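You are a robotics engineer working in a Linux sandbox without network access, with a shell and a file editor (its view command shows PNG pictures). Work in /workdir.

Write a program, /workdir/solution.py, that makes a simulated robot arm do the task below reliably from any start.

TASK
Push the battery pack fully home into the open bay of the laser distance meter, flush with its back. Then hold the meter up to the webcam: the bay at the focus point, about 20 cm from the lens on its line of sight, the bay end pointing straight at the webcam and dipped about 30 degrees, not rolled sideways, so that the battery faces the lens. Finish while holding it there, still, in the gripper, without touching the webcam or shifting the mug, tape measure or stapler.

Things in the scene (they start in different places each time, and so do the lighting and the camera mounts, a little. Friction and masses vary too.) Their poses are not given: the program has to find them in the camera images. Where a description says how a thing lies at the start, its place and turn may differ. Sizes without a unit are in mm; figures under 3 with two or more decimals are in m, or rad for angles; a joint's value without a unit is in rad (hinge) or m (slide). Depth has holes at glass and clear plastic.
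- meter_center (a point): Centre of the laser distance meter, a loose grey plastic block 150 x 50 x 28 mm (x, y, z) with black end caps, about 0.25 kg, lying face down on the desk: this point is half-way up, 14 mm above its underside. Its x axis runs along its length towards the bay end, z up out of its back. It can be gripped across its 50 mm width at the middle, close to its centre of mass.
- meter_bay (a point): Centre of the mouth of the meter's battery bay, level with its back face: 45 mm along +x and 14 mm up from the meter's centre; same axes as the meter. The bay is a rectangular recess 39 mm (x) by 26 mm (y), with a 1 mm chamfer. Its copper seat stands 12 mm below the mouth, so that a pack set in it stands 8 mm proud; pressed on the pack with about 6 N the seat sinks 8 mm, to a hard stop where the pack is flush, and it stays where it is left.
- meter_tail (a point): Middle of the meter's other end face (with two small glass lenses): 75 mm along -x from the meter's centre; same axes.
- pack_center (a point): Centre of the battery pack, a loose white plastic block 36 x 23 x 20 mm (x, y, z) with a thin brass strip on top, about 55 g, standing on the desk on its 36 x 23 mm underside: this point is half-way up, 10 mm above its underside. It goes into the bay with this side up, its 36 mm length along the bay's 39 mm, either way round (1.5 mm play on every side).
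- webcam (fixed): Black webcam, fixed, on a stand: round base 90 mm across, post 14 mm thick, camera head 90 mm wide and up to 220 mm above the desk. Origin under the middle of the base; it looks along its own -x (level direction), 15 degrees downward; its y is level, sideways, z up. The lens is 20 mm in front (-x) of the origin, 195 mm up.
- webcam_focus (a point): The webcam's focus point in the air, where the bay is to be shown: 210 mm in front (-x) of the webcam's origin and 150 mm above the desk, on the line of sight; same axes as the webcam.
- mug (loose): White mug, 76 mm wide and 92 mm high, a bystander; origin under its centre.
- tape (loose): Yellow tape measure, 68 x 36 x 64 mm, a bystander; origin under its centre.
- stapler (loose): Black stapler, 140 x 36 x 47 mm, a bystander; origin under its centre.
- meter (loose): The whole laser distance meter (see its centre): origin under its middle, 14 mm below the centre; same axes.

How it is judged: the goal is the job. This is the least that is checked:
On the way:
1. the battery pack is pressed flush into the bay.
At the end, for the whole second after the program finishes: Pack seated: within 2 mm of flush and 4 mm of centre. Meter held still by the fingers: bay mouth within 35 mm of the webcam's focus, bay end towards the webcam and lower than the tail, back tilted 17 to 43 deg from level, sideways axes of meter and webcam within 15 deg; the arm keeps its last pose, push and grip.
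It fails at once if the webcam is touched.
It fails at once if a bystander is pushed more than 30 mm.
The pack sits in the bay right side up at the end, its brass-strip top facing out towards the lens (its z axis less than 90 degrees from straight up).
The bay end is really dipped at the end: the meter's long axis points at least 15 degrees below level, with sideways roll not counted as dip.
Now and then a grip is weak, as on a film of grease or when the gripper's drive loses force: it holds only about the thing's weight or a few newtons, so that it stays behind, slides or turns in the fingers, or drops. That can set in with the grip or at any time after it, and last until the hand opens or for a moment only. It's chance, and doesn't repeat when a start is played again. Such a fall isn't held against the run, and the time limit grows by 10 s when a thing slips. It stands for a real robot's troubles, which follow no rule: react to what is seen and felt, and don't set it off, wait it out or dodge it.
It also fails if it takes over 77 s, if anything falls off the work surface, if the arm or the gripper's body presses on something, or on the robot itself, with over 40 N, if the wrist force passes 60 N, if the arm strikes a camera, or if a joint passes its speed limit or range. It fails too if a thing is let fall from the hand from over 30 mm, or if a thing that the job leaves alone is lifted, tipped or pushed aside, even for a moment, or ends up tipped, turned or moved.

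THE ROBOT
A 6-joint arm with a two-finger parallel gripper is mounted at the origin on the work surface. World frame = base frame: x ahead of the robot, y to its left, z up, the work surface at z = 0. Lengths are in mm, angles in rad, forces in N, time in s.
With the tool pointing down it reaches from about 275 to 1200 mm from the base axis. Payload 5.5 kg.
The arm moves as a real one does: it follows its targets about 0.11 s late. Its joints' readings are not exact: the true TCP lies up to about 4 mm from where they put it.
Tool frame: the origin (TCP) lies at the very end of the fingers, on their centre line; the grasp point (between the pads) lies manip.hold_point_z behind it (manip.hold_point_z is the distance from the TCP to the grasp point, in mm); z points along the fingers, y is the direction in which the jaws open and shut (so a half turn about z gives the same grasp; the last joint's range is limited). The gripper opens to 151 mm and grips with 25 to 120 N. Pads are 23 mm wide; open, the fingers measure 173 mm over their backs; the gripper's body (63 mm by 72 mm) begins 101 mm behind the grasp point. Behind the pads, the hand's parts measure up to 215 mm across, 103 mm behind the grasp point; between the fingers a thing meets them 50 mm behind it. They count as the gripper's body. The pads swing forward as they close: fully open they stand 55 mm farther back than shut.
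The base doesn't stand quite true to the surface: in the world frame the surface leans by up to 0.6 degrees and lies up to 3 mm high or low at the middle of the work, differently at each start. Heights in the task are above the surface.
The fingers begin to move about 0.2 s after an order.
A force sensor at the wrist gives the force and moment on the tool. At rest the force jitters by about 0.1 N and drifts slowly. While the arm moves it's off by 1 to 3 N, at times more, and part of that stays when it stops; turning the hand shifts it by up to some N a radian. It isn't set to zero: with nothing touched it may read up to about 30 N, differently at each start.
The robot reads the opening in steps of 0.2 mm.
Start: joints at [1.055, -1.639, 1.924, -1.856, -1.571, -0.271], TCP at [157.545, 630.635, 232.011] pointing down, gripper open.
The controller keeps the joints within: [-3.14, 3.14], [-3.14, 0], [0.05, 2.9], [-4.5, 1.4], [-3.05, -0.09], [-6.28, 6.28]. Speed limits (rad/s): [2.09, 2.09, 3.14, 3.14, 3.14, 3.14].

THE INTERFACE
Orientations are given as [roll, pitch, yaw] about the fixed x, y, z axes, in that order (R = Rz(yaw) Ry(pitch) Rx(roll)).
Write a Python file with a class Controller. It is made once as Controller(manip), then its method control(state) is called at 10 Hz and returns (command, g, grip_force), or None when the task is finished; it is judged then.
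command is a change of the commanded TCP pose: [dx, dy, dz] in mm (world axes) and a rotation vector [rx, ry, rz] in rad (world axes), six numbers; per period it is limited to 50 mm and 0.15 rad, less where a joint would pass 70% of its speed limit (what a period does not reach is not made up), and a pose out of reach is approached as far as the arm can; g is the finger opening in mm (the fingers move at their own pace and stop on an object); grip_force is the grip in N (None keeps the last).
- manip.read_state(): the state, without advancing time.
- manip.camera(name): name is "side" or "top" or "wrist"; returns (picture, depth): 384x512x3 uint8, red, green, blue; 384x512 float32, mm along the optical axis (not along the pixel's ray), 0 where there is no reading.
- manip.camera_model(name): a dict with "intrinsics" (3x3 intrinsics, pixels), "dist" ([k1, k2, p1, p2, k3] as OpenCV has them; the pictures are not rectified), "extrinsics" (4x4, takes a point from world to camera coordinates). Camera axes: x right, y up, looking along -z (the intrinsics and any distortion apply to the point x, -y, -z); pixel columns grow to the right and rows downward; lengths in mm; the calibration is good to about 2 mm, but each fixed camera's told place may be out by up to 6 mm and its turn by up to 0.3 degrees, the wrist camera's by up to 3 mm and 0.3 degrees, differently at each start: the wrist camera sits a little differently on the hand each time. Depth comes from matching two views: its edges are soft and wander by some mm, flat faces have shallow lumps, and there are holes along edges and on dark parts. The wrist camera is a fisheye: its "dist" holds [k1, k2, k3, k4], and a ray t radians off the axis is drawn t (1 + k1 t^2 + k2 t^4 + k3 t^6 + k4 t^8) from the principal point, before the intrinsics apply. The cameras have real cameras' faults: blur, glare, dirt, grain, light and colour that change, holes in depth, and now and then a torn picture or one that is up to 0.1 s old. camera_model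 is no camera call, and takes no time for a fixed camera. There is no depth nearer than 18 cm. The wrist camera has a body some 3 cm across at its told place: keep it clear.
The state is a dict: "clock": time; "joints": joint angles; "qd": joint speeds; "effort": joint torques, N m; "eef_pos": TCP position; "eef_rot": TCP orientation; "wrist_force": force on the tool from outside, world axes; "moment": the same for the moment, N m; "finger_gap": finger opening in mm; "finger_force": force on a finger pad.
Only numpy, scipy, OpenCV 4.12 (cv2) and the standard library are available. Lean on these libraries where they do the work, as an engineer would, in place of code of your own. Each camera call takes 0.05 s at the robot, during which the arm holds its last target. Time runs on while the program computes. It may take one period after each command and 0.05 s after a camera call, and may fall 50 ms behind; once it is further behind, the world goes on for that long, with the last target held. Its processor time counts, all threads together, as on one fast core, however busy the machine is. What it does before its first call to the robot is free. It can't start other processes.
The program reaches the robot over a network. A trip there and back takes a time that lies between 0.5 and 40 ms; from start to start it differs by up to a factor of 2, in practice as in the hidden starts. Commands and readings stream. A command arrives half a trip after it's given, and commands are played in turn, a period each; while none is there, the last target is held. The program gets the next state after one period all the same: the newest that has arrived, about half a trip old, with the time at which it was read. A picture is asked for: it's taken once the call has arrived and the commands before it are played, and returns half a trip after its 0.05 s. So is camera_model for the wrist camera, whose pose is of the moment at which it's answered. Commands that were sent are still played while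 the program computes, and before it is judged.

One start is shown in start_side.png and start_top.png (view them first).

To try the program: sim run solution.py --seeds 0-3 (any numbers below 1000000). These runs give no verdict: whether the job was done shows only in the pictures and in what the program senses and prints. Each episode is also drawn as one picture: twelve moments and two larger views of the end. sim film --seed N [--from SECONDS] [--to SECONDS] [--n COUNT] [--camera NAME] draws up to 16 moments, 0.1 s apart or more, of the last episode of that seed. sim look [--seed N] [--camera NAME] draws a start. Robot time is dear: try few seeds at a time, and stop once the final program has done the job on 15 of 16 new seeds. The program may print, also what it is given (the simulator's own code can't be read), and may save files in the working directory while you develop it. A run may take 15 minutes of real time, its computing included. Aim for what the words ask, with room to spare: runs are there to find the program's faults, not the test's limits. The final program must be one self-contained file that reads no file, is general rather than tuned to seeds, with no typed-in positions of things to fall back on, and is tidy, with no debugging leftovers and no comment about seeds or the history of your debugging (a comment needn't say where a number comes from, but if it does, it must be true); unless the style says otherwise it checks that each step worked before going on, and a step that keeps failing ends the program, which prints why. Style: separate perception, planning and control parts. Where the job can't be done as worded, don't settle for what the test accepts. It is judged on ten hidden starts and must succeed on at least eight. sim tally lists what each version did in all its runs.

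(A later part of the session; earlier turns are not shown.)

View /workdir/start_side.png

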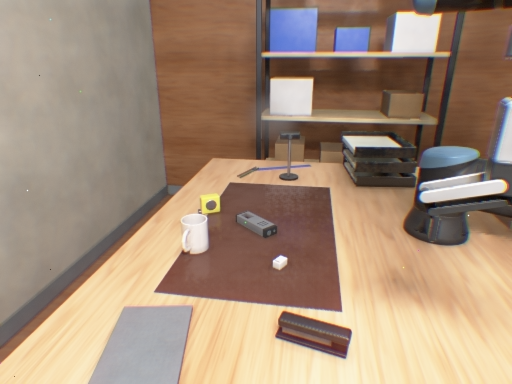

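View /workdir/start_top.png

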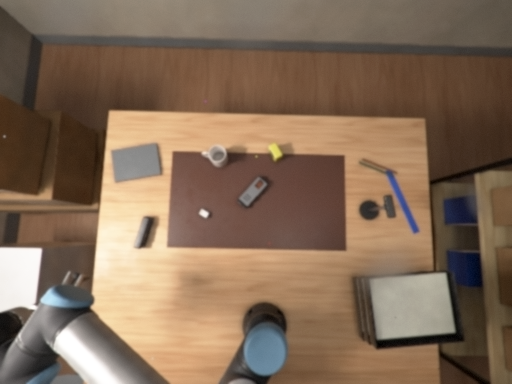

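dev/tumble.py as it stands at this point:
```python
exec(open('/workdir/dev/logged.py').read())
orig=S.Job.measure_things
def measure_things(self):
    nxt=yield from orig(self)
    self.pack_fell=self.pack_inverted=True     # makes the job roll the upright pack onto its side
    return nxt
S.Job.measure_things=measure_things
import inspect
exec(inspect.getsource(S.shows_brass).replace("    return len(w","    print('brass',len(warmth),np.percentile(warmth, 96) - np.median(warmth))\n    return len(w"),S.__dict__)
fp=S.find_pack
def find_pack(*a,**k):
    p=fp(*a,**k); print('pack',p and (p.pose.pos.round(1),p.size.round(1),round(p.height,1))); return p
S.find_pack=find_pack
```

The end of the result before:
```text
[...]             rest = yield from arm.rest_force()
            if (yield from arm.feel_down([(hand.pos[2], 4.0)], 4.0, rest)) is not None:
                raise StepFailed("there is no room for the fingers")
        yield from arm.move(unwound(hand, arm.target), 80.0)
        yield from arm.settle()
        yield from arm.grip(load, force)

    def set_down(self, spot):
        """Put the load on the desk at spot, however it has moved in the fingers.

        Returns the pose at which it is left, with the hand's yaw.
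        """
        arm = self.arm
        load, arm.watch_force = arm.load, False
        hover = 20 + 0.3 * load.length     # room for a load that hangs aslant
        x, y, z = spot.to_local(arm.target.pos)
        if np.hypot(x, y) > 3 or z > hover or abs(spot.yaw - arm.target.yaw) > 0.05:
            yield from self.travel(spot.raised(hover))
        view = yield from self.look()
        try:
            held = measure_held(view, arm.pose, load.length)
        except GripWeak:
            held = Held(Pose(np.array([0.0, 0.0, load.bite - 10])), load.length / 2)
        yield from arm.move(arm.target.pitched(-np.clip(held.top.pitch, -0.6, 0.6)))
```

```bash
cd /workdir; rm data/r_*; (cat dev/drop_meter_high.py; echo "S.Planner.meter_side=lambda s,m: np.pi") > dev/fd.py
cat > dev/tumble.py <<'E'
exec(open('/workdir/dev/logged.py').read())
orig=S.Job.measure_things
def measure_things(self):
    nxt=yield from orig(self)
    self.pack_fell=True
    return nxt
S.Job.measure_things=measure_things
sb=S.shows_brass;n=[0]
def shows_brass(*a):
    n[0]+=1; return n[0]>2 and sb(*a)
S.shows_brass=shows_brass
E
sim run dev/fd.py --seeds 212 & sim run dev/tumble.py --seeds 213 > /tmp/b.txt; wait; cat /tmp/b.txt
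```

```text
seed 212: ran (51.85 s, 0.2 s of it while the program computed)
  peaks (forces smoothed over 0.04 s; joint_speed as a share of its limit): {'wrist_N': 17.33, 'joint_speed': 0.61}
  printed:
    /workdir/data/r_1799219782944606909.pkl
      4.3 s  webcam at [ 534. -445.], -75 deg; meter at [ 504. -117.], 127 deg; pack at [409. 265.]
     11.2 s  pack gripped, gap 21.3 mm
     18.2 s  pack set in the bay
     19.4 s  pack stands 7.7 mm proud of the back
     26.5 s  pack pressed 7.9 mm to a hard stop
     27.8 s  pack stands 0.1 mm proud of the back
     31.1 s  meter gripped, gap 47.6 mm
    inject 37.4583 [ 469. -199.  138.]
    inject 37.5583 [ 469. -200.  146.]
    inject 37.6583 [ 469. -200.  150.]
     37.9 s  show_meter failed: the fingers have lost their force
     38.2 s  recover failed: it slipped out of the fingers
     42.6 s  pack stands 0.1 mm proud of the back
     45.9 s  meter gripped, gap 47.6 mm
     50.3 s  meter held still at the focus, hand at [ 469. -199.  151.]
seed 212 drawn, picture: /workdir/pics/film_68_212.png
1 run
seed 213: ran (71.18 s, 0.47 s of it while the program computed)
  peaks (forces smoothed over 0.04 s; joint_speed as a share of its limit): {'wrist_N': 17.05, 'joint_speed': 0.59}
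  printed:
    /workdir/data/r_1799219782944666759.pkl
      4.2 s  webcam at [ 552. -417.], -82 deg; meter at [508.  85.], 27 deg; pack at [444. 466.]
     11.6 s  pack gripped, gap 21.0 mm
     17.0 s  pack was not upright; set down in the open
     26.5 s  pack rolled a quarter turn
     37.2 s  pack rolled a quarter turn
     42.1 s  pack gripped, gap 34.2 mm
     48.9 s  pack set in the bay
     51.5 s  pack stands 7.7 mm proud of the back
     59.1 s  pack pressed 7.7 mm to a hard stop
     60.5 s  pack stands 0.1 mm proud of the back
     63.5 s  meter gripped, gap 47.3 mm
     69.6 s  meter held still at the focus, hand at [ 515. -164.  152.]
seed 213 drawn, picture: /workdir/pics/film_69_213.png
1 run
```

View /workdir/pics/film_68_212.png

```bash
cd /workdir; md5sum solution.py; sim run solution.py --seeds 5000-5007
```

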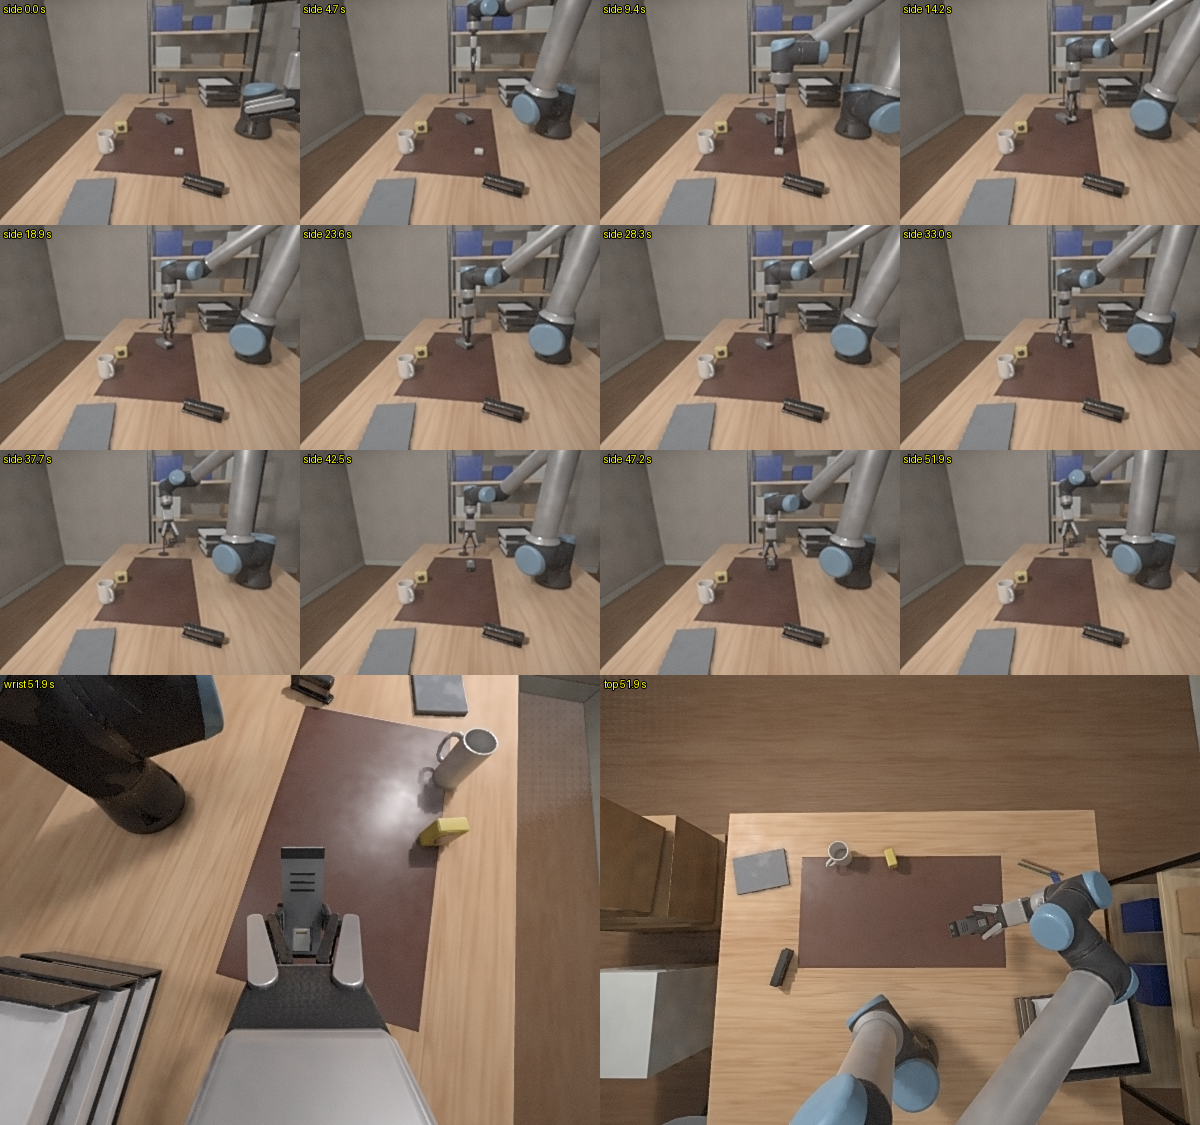

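```text
6fe6e9d701c1a5eba1c87e271a5627b4  solution.py
seed 5000: ran (35.63 s, 0.47 s of it while the program computed)
  peaks (forces smoothed over 0.04 s; joint_speed as a share of its limit): {'wrist_N': 15.88, 'joint_speed': 0.6}
  printed:
      4.2 s  webcam at [ 474. -308.], -104 deg; meter at [462.  50.], -65 deg; pack at [555. 281.]
     10.7 s  pack gripped, gap 21.3 mm
     17.5 s  pack set in the bay
     18.8 s  pack stands 7.6 mm proud of the back
     24.9 s  pack pressed 7.6 mm to a hard stop
     26.3 s  pack stands 0.0 mm proud of the back
     29.2 s  meter gripped, gap 47.8 mm
     34.0 s  meter held still at the focus, hand at [537. -61. 143.]
seed 5001: ran (39.1 s, 0.48 s of it while the program computed)
  peaks (forces smoothed over 0.04 s; joint_speed as a share of its limit): {'wrist_N': 17.75, 'joint_speed': 0.54}
  printed:
      4.6 s  webcam at [ 618. -373.], -92 deg; meter at [461. 106.], 58 deg; pack at [486. 437.]
     12.0 s  pack gripped, gap 21.3 mm
     19.4 s  pack set in the bay
     20.7 s  pack stands 7.7 mm proud of the back
     26.5 s  pack pressed 7.8 mm to a hard stop
     27.9 s  pack stands 0.0 mm proud of the back
     30.8 s  meter gripped, gap 47.8 mm
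     37.5 s  meter held still at the focus, hand at [ 626. -118.  139.]
seed 5002: ran (38.28 s, 0.53 s of it while the program computed)
  peaks (forces smoothed over 0.04 s; joint_speed as a share of its limit): {'wrist_N': 18.33, 'joint_speed': 0.58}
  printed:
      4.7 s  webcam at [ 578. -435.], -83 deg; meter at [468.  31.], -102 deg; pack at [561. 351.]
     12.2 s  pack gripped, gap 21.3 mm
     19.4 s  pack set in the bay
     20.7 s  pack stands 7.6 mm proud of the back
     26.9 s  pack pressed 7.8 mm to a hard stop
     28.3 s  pack stands -0.1 mm proud of the back
     31.2 s  meter gripped, gap 47.8 mm
     36.6 s  meter held still at the focus, hand at [ 547. -182.  142.]
seed 5003: ran (43.68 s, 0.42 s of it while the program computed)
  peaks (forces smoothed over 0.04 s; joint_speed as a share of its limit): {'wrist_N': 18.73, 'joint_speed': 0.58}
  printed:
      4.2 s  webcam at [ 553. -287.], -90 deg; meter at [459. -43.], -125 deg; pack at [576. 297.]
     10.8 s  pack gripped, gap 21.3 mm
     19.1 s  pack set in the bay
     20.4 s  pack stands 8.0 mm proud of the back
     27.3 s  pack pressed 8.2 mm to a hard stop
     28.7 s  pack stands 0.0 mm proud of the back
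     31.6 s  meter gripped, gap 47.6 mm
     42.1 s  meter held still at the focus, hand at [553. -32. 146.]
seed 5004: ran (37.77 s, 0.24 s of it while the program computed)
  peaks (forces smoothed over 0.04 s; joint_speed as a share of its limit): {'wrist_N': 16.83, 'joint_speed': 0.57}
  printed:
      4.1 s  webcam at [ 394. -289.], -101 deg; meter at [464. -24.], -134 deg; pack at [477. 357.]
     11.2 s  pack gripped, gap 21.0 mm
     18.9 s  pack set in the bay
     20.2 s  pack stands 7.6 mm proud of the back
     27.2 s  pack pressed 7.5 mm to a hard stop
     28.6 s  pack stands 0.2 mm proud of the back
     31.5 s  meter gripped, gap 47.3 mm
     36.2 s  meter held still at the focus, hand at [444. -40. 144.]
seed 5005: ran (48.05 s, 0.49 s of it while the program computed)
  peaks (forces smoothed over 0.04 s; joint_speed as a share of its limit): {'wrist_N': 16.64, 'joint_speed': 0.7}
  printed:
      4.6 s  webcam at [ 397. -456.], -85 deg; meter at [501.  11.], -142 deg; pack at [658. 228.]
     11.8 s  pack gripped, gap 21.0 mm
     12.0 s  insert_pack failed: the fingers have lost their force
     12.2 s  recover failed: it slipped out of the fingers
     15.2 s  pack found at [665. 223.  20.]
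     20.4 s  pack gripped, gap 21.0 mm
     28.6 s  pack set in the bay
     29.9 s  pack stands 7.7 mm proud of the back
     36.8 s  pack pressed 7.7 mm to a hard stop
     38.2 s  pack stands 0.1 mm proud of the back
     41.1 s  meter gripped, gap 47.6 mm
     46.5 s  meter held still at the focus, hand at [ 374. -201.  150.]
seed 5006: ran (53.56 s, 0.31 s of it while the program computed)
  peaks (forces smoothed over 0.04 s; joint_speed as a share of its limit): {'wrist_N': 15.35, 'joint_speed': 0.49}
  printed:
      4.3 s  webcam at [ 487. -314.], -102 deg; meter at [666. 133.], -107 deg; pack at [549. 372.]
     11.3 s  pack gripped, gap 21.3 mm
     11.5 s  insert_pack failed: the fingers have lost their force
     14.8 s  set down for a new grip
     19.1 s  pack gripped, gap 21.3 mm
     19.3 s  insert_pack failed: the fingers have lost their force
     19.6 s  recover failed: it slipped out of the fingers
     22.6 s  pack found at [556. 368.  17.]
     27.9 s  pack gripped, gap 21.3 mm
     34.7 s  pack set in the bay
     35.9 s  pack stands 7.8 mm proud of the back
     42.6 s  pack pressed 7.7 mm to a hard stop
     44.0 s  pack stands 0.1 mm proud of the back
     46.9 s  meter gripped, gap 47.6 mm
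     52.0 s  meter held still at the focus, hand at [540. -65. 142.]
seed 5007: ran (43.85 s, 0.3 s of it while the program computed)
  peaks (forces smoothed over 0.04 s; joint_speed as a share of its limit): {'wrist_N': 15.89, 'joint_speed': 0.57}
  printed:
      4.3 s  webcam at [ 525. -406.], -85 deg; meter at [ 574. -100.], -23 deg; pack at [411. 225.]
     11.0 s  pack gripped, gap 21.3 mm
     18.5 s  pack set in the bay
     19.8 s  pack stands 7.5 mm proud of the back
     26.7 s  pack pressed 7.5 mm to a hard stop
     28.1 s  pack stands -0.0 mm proud of the back
     30.9 s  meter gripped, gap 47.6 mm
     31.4 s  show_meter failed: the fingers have lost their force
     33.0 s  set down for a new grip
     34.2 s  pack stands -0.0 mm proud of the back
     37.2 s  meter gripped, gap 48.3 mm
     42.3 s  meter held still at the focus, hand at [ 502. -154.  152.]
seed 5000 drawn, picture: /workdir/pics/film_77_5000.png
seed 5001 drawn, picture: /workdir/pics/film_77_5001.png
seed 5002 drawn, picture: /workdir/pics/film_77_5002.png
seed 5003 drawn, picture: /workdir/pics/film_77_5003.png
seed 5004 drawn, picture: /workdir/pics/film_77_5004.png
seed 5005 drawn, picture: /workdir/pics/film_77_5005.png
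seed 5006 drawn, picture: /workdir/pics/film_77_5006.png
seed 5007 drawn, picture: /workdir/pics/film_77_5007.png
8 run
```

```bash
cd /workdir; sim run solution.py --seeds 5008-5015
```

```text
seed 5008: ran (40.66 s, 0.13 s of it while the program computed)
  peaks (forces smoothed over 0.04 s; joint_speed as a share of its limit): {'wrist_N': 16.6, 'joint_speed': 0.51}
  printed:
      4.3 s  webcam at [ 394. -267.], -97 deg; meter at [ 611. -112.], 124 deg; pack at [418. 372.]
     11.4 s  pack gripped, gap 21.0 mm
     19.7 s  pack set in the bay
     21.0 s  pack stands 7.6 mm proud of the back
     28.0 s  pack pressed 7.6 mm to a hard stop
     29.4 s  pack stands 0.1 mm proud of the back
     32.3 s  meter gripped, gap 47.3 mm
     39.0 s  meter held still at the focus, hand at [425. -15. 143.]
seed 5009: ran (45.85 s, 0.38 s of it while the program computed)
  peaks (forces smoothed over 0.04 s; joint_speed as a share of its limit): {'wrist_N': 17.79, 'joint_speed': 0.54}
  printed:
      4.2 s  webcam at [ 601. -361.], -97 deg; meter at [506. 104.], -29 deg; pack at [492. 206.]
     10.6 s  pack gripped, gap 21.3 mm
     10.8 s  insert_pack failed: the fingers have lost their force
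     11.0 s  recover failed: it slipped out of the fingers
     14.0 s  pack found at [500. 211.  16.]
     19.2 s  pack gripped, gap 21.3 mm
     26.4 s  pack set in the bay
     27.7 s  pack stands 7.8 mm proud of the back
     34.4 s  pack pressed 7.7 mm to a hard stop
     35.8 s  pack stands 0.2 mm proud of the back
     38.8 s  meter gripped, gap 47.6 mm
     44.2 s  meter held still at the focus, hand at [ 632. -108.  147.]
seed 5010: ran (37.53 s, 0.28 s of it while the program computed)
  peaks (forces smoothed over 0.04 s; joint_speed as a share of its limit): {'wrist_N': 17.57, 'joint_speed': 0.57}
  printed:
      4.4 s  webcam at [ 596. -406.], -85 deg; meter at [453. -36.], -60 deg; pack at [605. 260.]
     11.2 s  pack gripped, gap 21.0 mm
     18.4 s  pack set in the bay
     19.7 s  pack stands 8.0 mm proud of the back
     26.7 s  pack pressed 7.9 mm to a hard stop
     28.1 s  pack stands 0.1 mm proud of the back
     31.0 s  meter gripped, gap 47.6 mm
     35.9 s  meter held still at the focus, hand at [ 572. -152.  150.]
seed 5011: ran (45.99 s, 0.42 s of it while the program computed)
  peaks (forces smoothed over 0.04 s; joint_speed as a share of its limit): {'wrist_N': 17.0, 'joint_speed': 0.49}
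  printed:
      4.4 s  webcam at [ 490. -326.], -80 deg; meter at [602. -60.], -25 deg; pack at [575. 314.]
     11.5 s  pack gripped, gap 21.3 mm
     20.3 s  pack set in the bay
     21.6 s  pack stands 7.7 mm proud of the back
     28.5 s  pack pressed 7.8 mm to a hard stop
     29.9 s  pack stands -0.0 mm proud of the back
     32.8 s  meter gripped, gap 47.6 mm
     33.3 s  show_meter failed: the fingers have lost their force
     35.4 s  set down for a new grip
     36.6 s  pack stands 0.0 mm proud of the back
     39.5 s  meter gripped, gap 47.6 mm
     44.4 s  meter held still at the focus, hand at [446. -75. 146.]
seed 5012: ran (40.63 s, 0.18 s of it while the program computed)
  peaks (forces smoothed over 0.04 s; joint_speed as a share of its limit): {'wrist_N': 16.9, 'joint_speed': 0.63}
  printed:
      4.3 s  webcam at [ 501. -437.], -100 deg; meter at [497.  99.], 110 deg; pack at [384. 297.]
     11.5 s  pack gripped, gap 21.3 mm
     20.1 s  pack set in the bay
     21.4 s  pack stands 7.7 mm proud of the back
     27.7 s  pack pressed 7.9 mm to a hard stop
     29.1 s  pack stands 0.0 mm proud of the back
     32.0 s  meter gripped, gap 47.6 mm
     39.0 s  meter held still at the focus, hand at [ 543. -186.  142.]
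seed 5013: ran (45.35 s, 0.1 s of it while the program computed)
  peaks (forces smoothed over 0.04 s; joint_speed as a share of its limit): {'wrist_N': 18.87, 'joint_speed': 0.65}
  printed:
      4.7 s  webcam at [ 494. -527.], -79 deg; meter at [506. -48.], -126 deg; pack at [587. 367.]
     12.3 s  pack gripped, gap 21.0 mm
     21.0 s  pack set in the bay
     22.3 s  pack stands 7.6 mm proud of the back
     29.5 s  pack pressed 7.7 mm to a hard stop
     30.9 s  pack stands -0.2 mm proud of the back
     33.8 s  meter gripped, gap 47.6 mm
     43.7 s  meter held still at the focus, hand at [ 443. -278.  146.]
seed 5014: ran (40.27 s, 0.31 s of it while the program computed)
  peaks (forces smoothed over 0.04 s; joint_speed as a share of its limit): {'wrist_N': 16.77, 'joint_speed': 0.62}
  printed:
      4.3 s  webcam at [ 517. -400.], -77 deg; meter at [424. 145.], 107 deg; pack at [444. 284.]
     11.2 s  pack gripped, gap 21.3 mm
     18.9 s  pack set in the bay
     20.2 s  pack stands 7.7 mm proud of the back
     27.0 s  pack pressed 7.9 mm to a hard stop
     28.4 s  pack stands -0.1 mm proud of the back
     31.3 s  meter gripped, gap 47.6 mm
     38.7 s  meter held still at the focus, hand at [ 458. -152.  146.]
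seed 5015: ran (42.76 s, 0.28 s of it while the program computed)
  peaks (forces smoothed over 0.04 s; joint_speed as a share of its limit): {'wrist_N': 17.33, 'joint_speed': 0.46}
  printed:
      4.4 s  webcam at [ 484. -298.], -94 deg; meter at [623. -96.], -176 deg; pack at [426. 261.]
     11.2 s  pack gripped, gap 21.0 mm
     18.9 s  pack set in the bay
     20.2 s  pack stands 7.6 mm proud of the back
     27.6 s  pack pressed 7.7 mm to a hard stop
     29.1 s  pack stands -0.0 mm proud of the back
     31.9 s  meter gripped, gap 47.3 mm
     41.1 s  meter held still at the focus, hand at [500. -44. 146.]
seed 5008 drawn, picture: /workdir/pics/film_85_5008.png
seed 5009 drawn, picture: /workdir/pics/film_85_5009.png
seed 5010 drawn, picture: /workdir/pics/film_85_5010.png
seed 5011 drawn, picture: /workdir/pics/film_85_5011.png
seed 5012 drawn, picture: /workdir/pics/film_85_5012.png
seed 5013 drawn, picture: /workdir/pics/film_85_5013.png
seed 5014 drawn, picture: /workdir/pics/film_85_5014.png
seed 5015 drawn, picture: /workdir/pics/film_85_5015.png
8 run
```

```bash
cd /workdir; python3 - <<'E'
import glob,cv2,numpy as np
fs=sorted(glob.glob('pics/film_*_50[01]?.png'),key=lambda f:f[-8:]);A=[];B=[]
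for f in fs:
    im=cv2.imread(f)
    w=cv2.resize(im[840:975,255:350],None,fx=1.6,fy=1.6,interpolation=cv2.INTER_CUBIC);t=im[810:1026,780:1120]
    a=np.hstack([w,t]);cv2.putText(a,f[-8:-4],(3,15),0,.5,(0,255,0),1);A.append(a)
    s,e=im[95:215,80:230],im[545:665,980:1130]
    b=cv2.resize(np.hstack([s,e,np.clip(cv2.absdiff(s,e)*3.,0,255).astype(np.uint8)]),None,fx=1.1,fy=1.1);cv2.putText(b,f[-8:-4],(3,15),0,.5,(0,255,0),1);B.append(b)
for n,X in(('t',A),('u',B)): cv2.imwrite(f'pics/{n}.png',np.vstack([np.hstack(X[i:i+4]) for i in range(0,16,4)]))
E
md5sum solution.py; sim tally | tail -30
```

View /workdir/pics/t.png

View /workdir/pics/u.png

```text
6fe6e9d701c1a5eba1c87e271a5627b4  solution.py
versions 1-4: 20 runs
version 5, dev/tumble.py: 1 runs, on seeds 6; peak wrist force 17 N, highest fall 2 mm, largest shift of a thing to be left alone 0 mm
version 6, dev/drop_pack.py: 1 runs, on seeds 3; peak wrist force 18 N, highest fall 6 mm, largest shift of a thing to be left alone 0 mm
version 7, dev/probe2.py: 30 runs, on seeds 100-129; peak wrist force 0 N, highest fall 0 mm, largest shift of a thing to be left alone 0 mm
version 8, dev/drop_meter_low.py: 1 runs, on seeds 107; peak wrist force 23 N, highest fall 6 mm, largest shift of a thing to be left alone 0 mm
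version 9, dev/drop_meter_high.py: 2 runs, on seeds 111,123; peak wrist force 17 N, highest fall 85 mm, largest shift of a thing to be left alone 0 mm
version 10, dev/logged.py: 8 runs, on seeds 200-207; peak wrist force 19 N, highest fall 2 mm, largest shift of a thing to be left alone 0 mm
version 11, dev/fa.py: 1 runs, on seeds 208; peak wrist force 19 N, highest fall 2 mm, largest shift of a thing to be left alone 0 mm
version 12, dev/fb.py: 2 runs, on seeds 209-210; peak wrist force 18 N, highest fall 7 mm, largest shift of a thing to be left alone 0 mm
version 13, dev/fc.py: 1 runs, on seeds 211; peak wrist force 18 N, highest fall 1 mm, largest shift of a thing to be left alone 0 mm
version 14, dev/fd.py: 1 runs, on seeds 212; peak wrist force 17 N, highest fall 79 mm, largest shift of a thing to be left alone 0 mm
version 15, dev/tumble.py: 1 runs, on seeds 213; peak wrist force 17 N, highest fall 3 mm, largest shift of a thing to be left alone 0 mm
version 16, solution.py as it stands: 16 runs, on seeds 5000-5015; peak wrist force 19 N, highest fall 2 mm, largest shift of a thing to be left alone 0 mm
```

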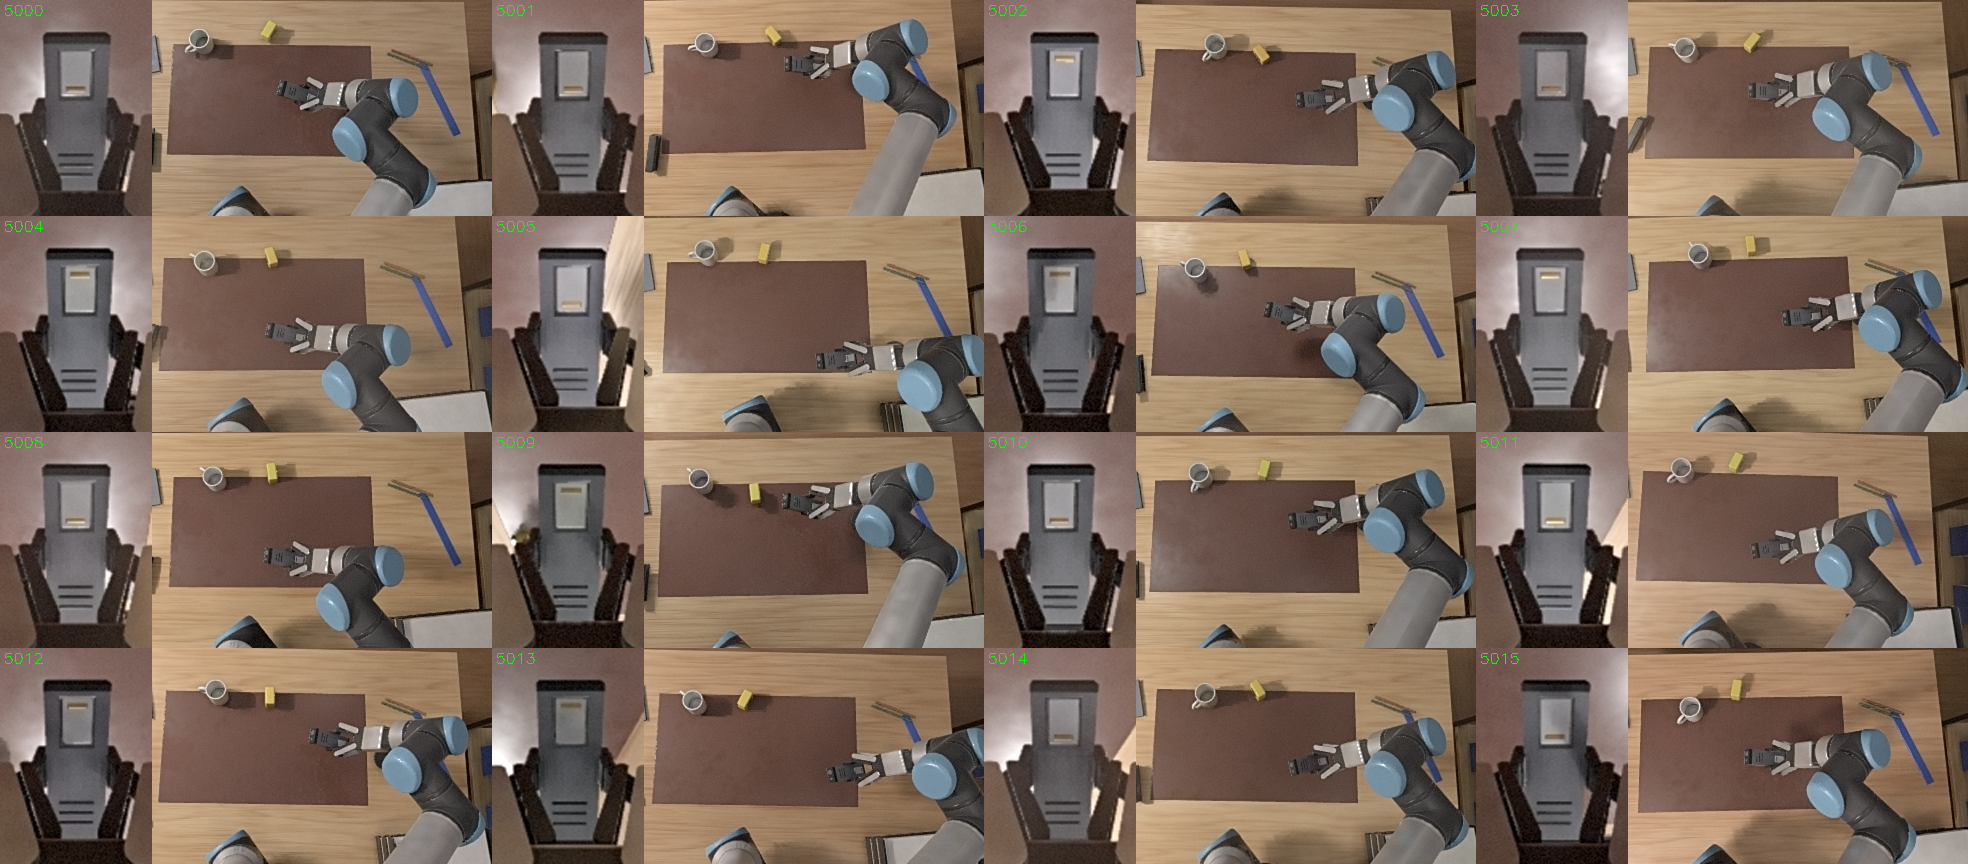

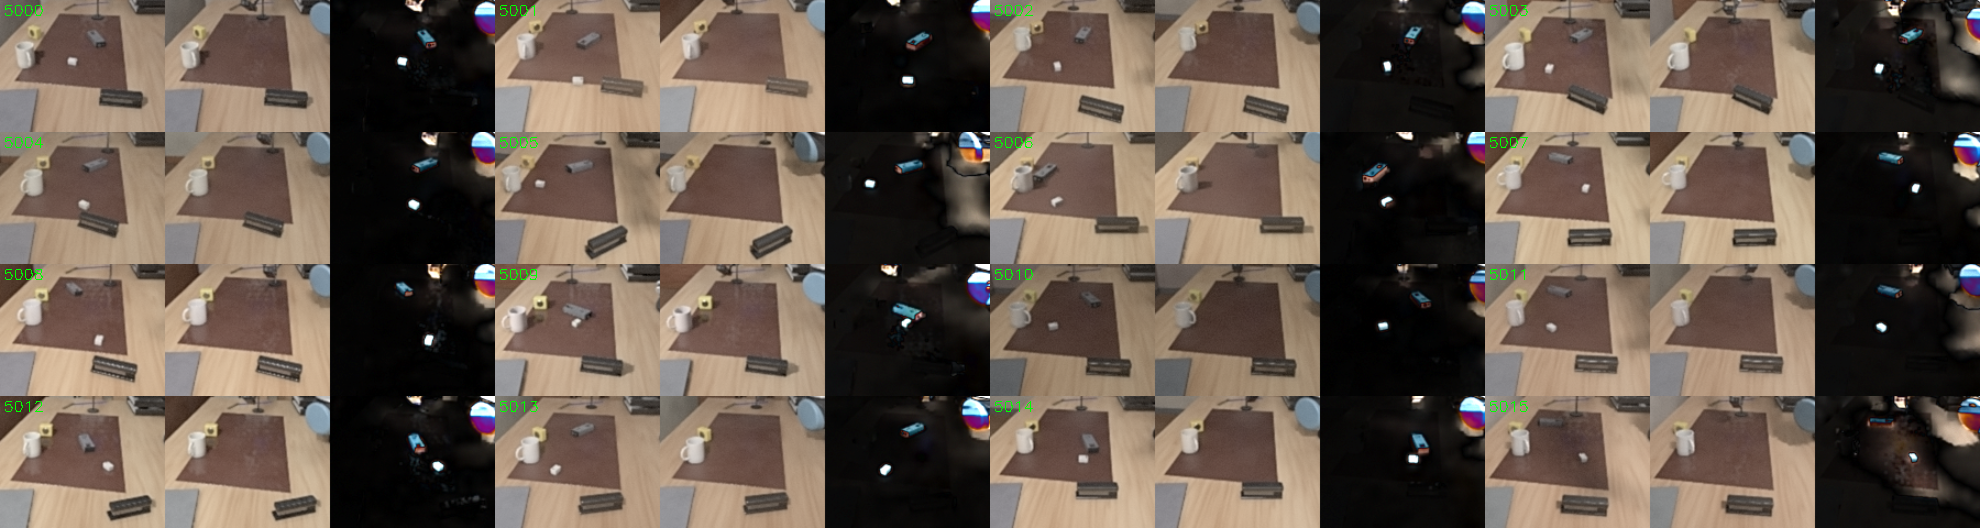

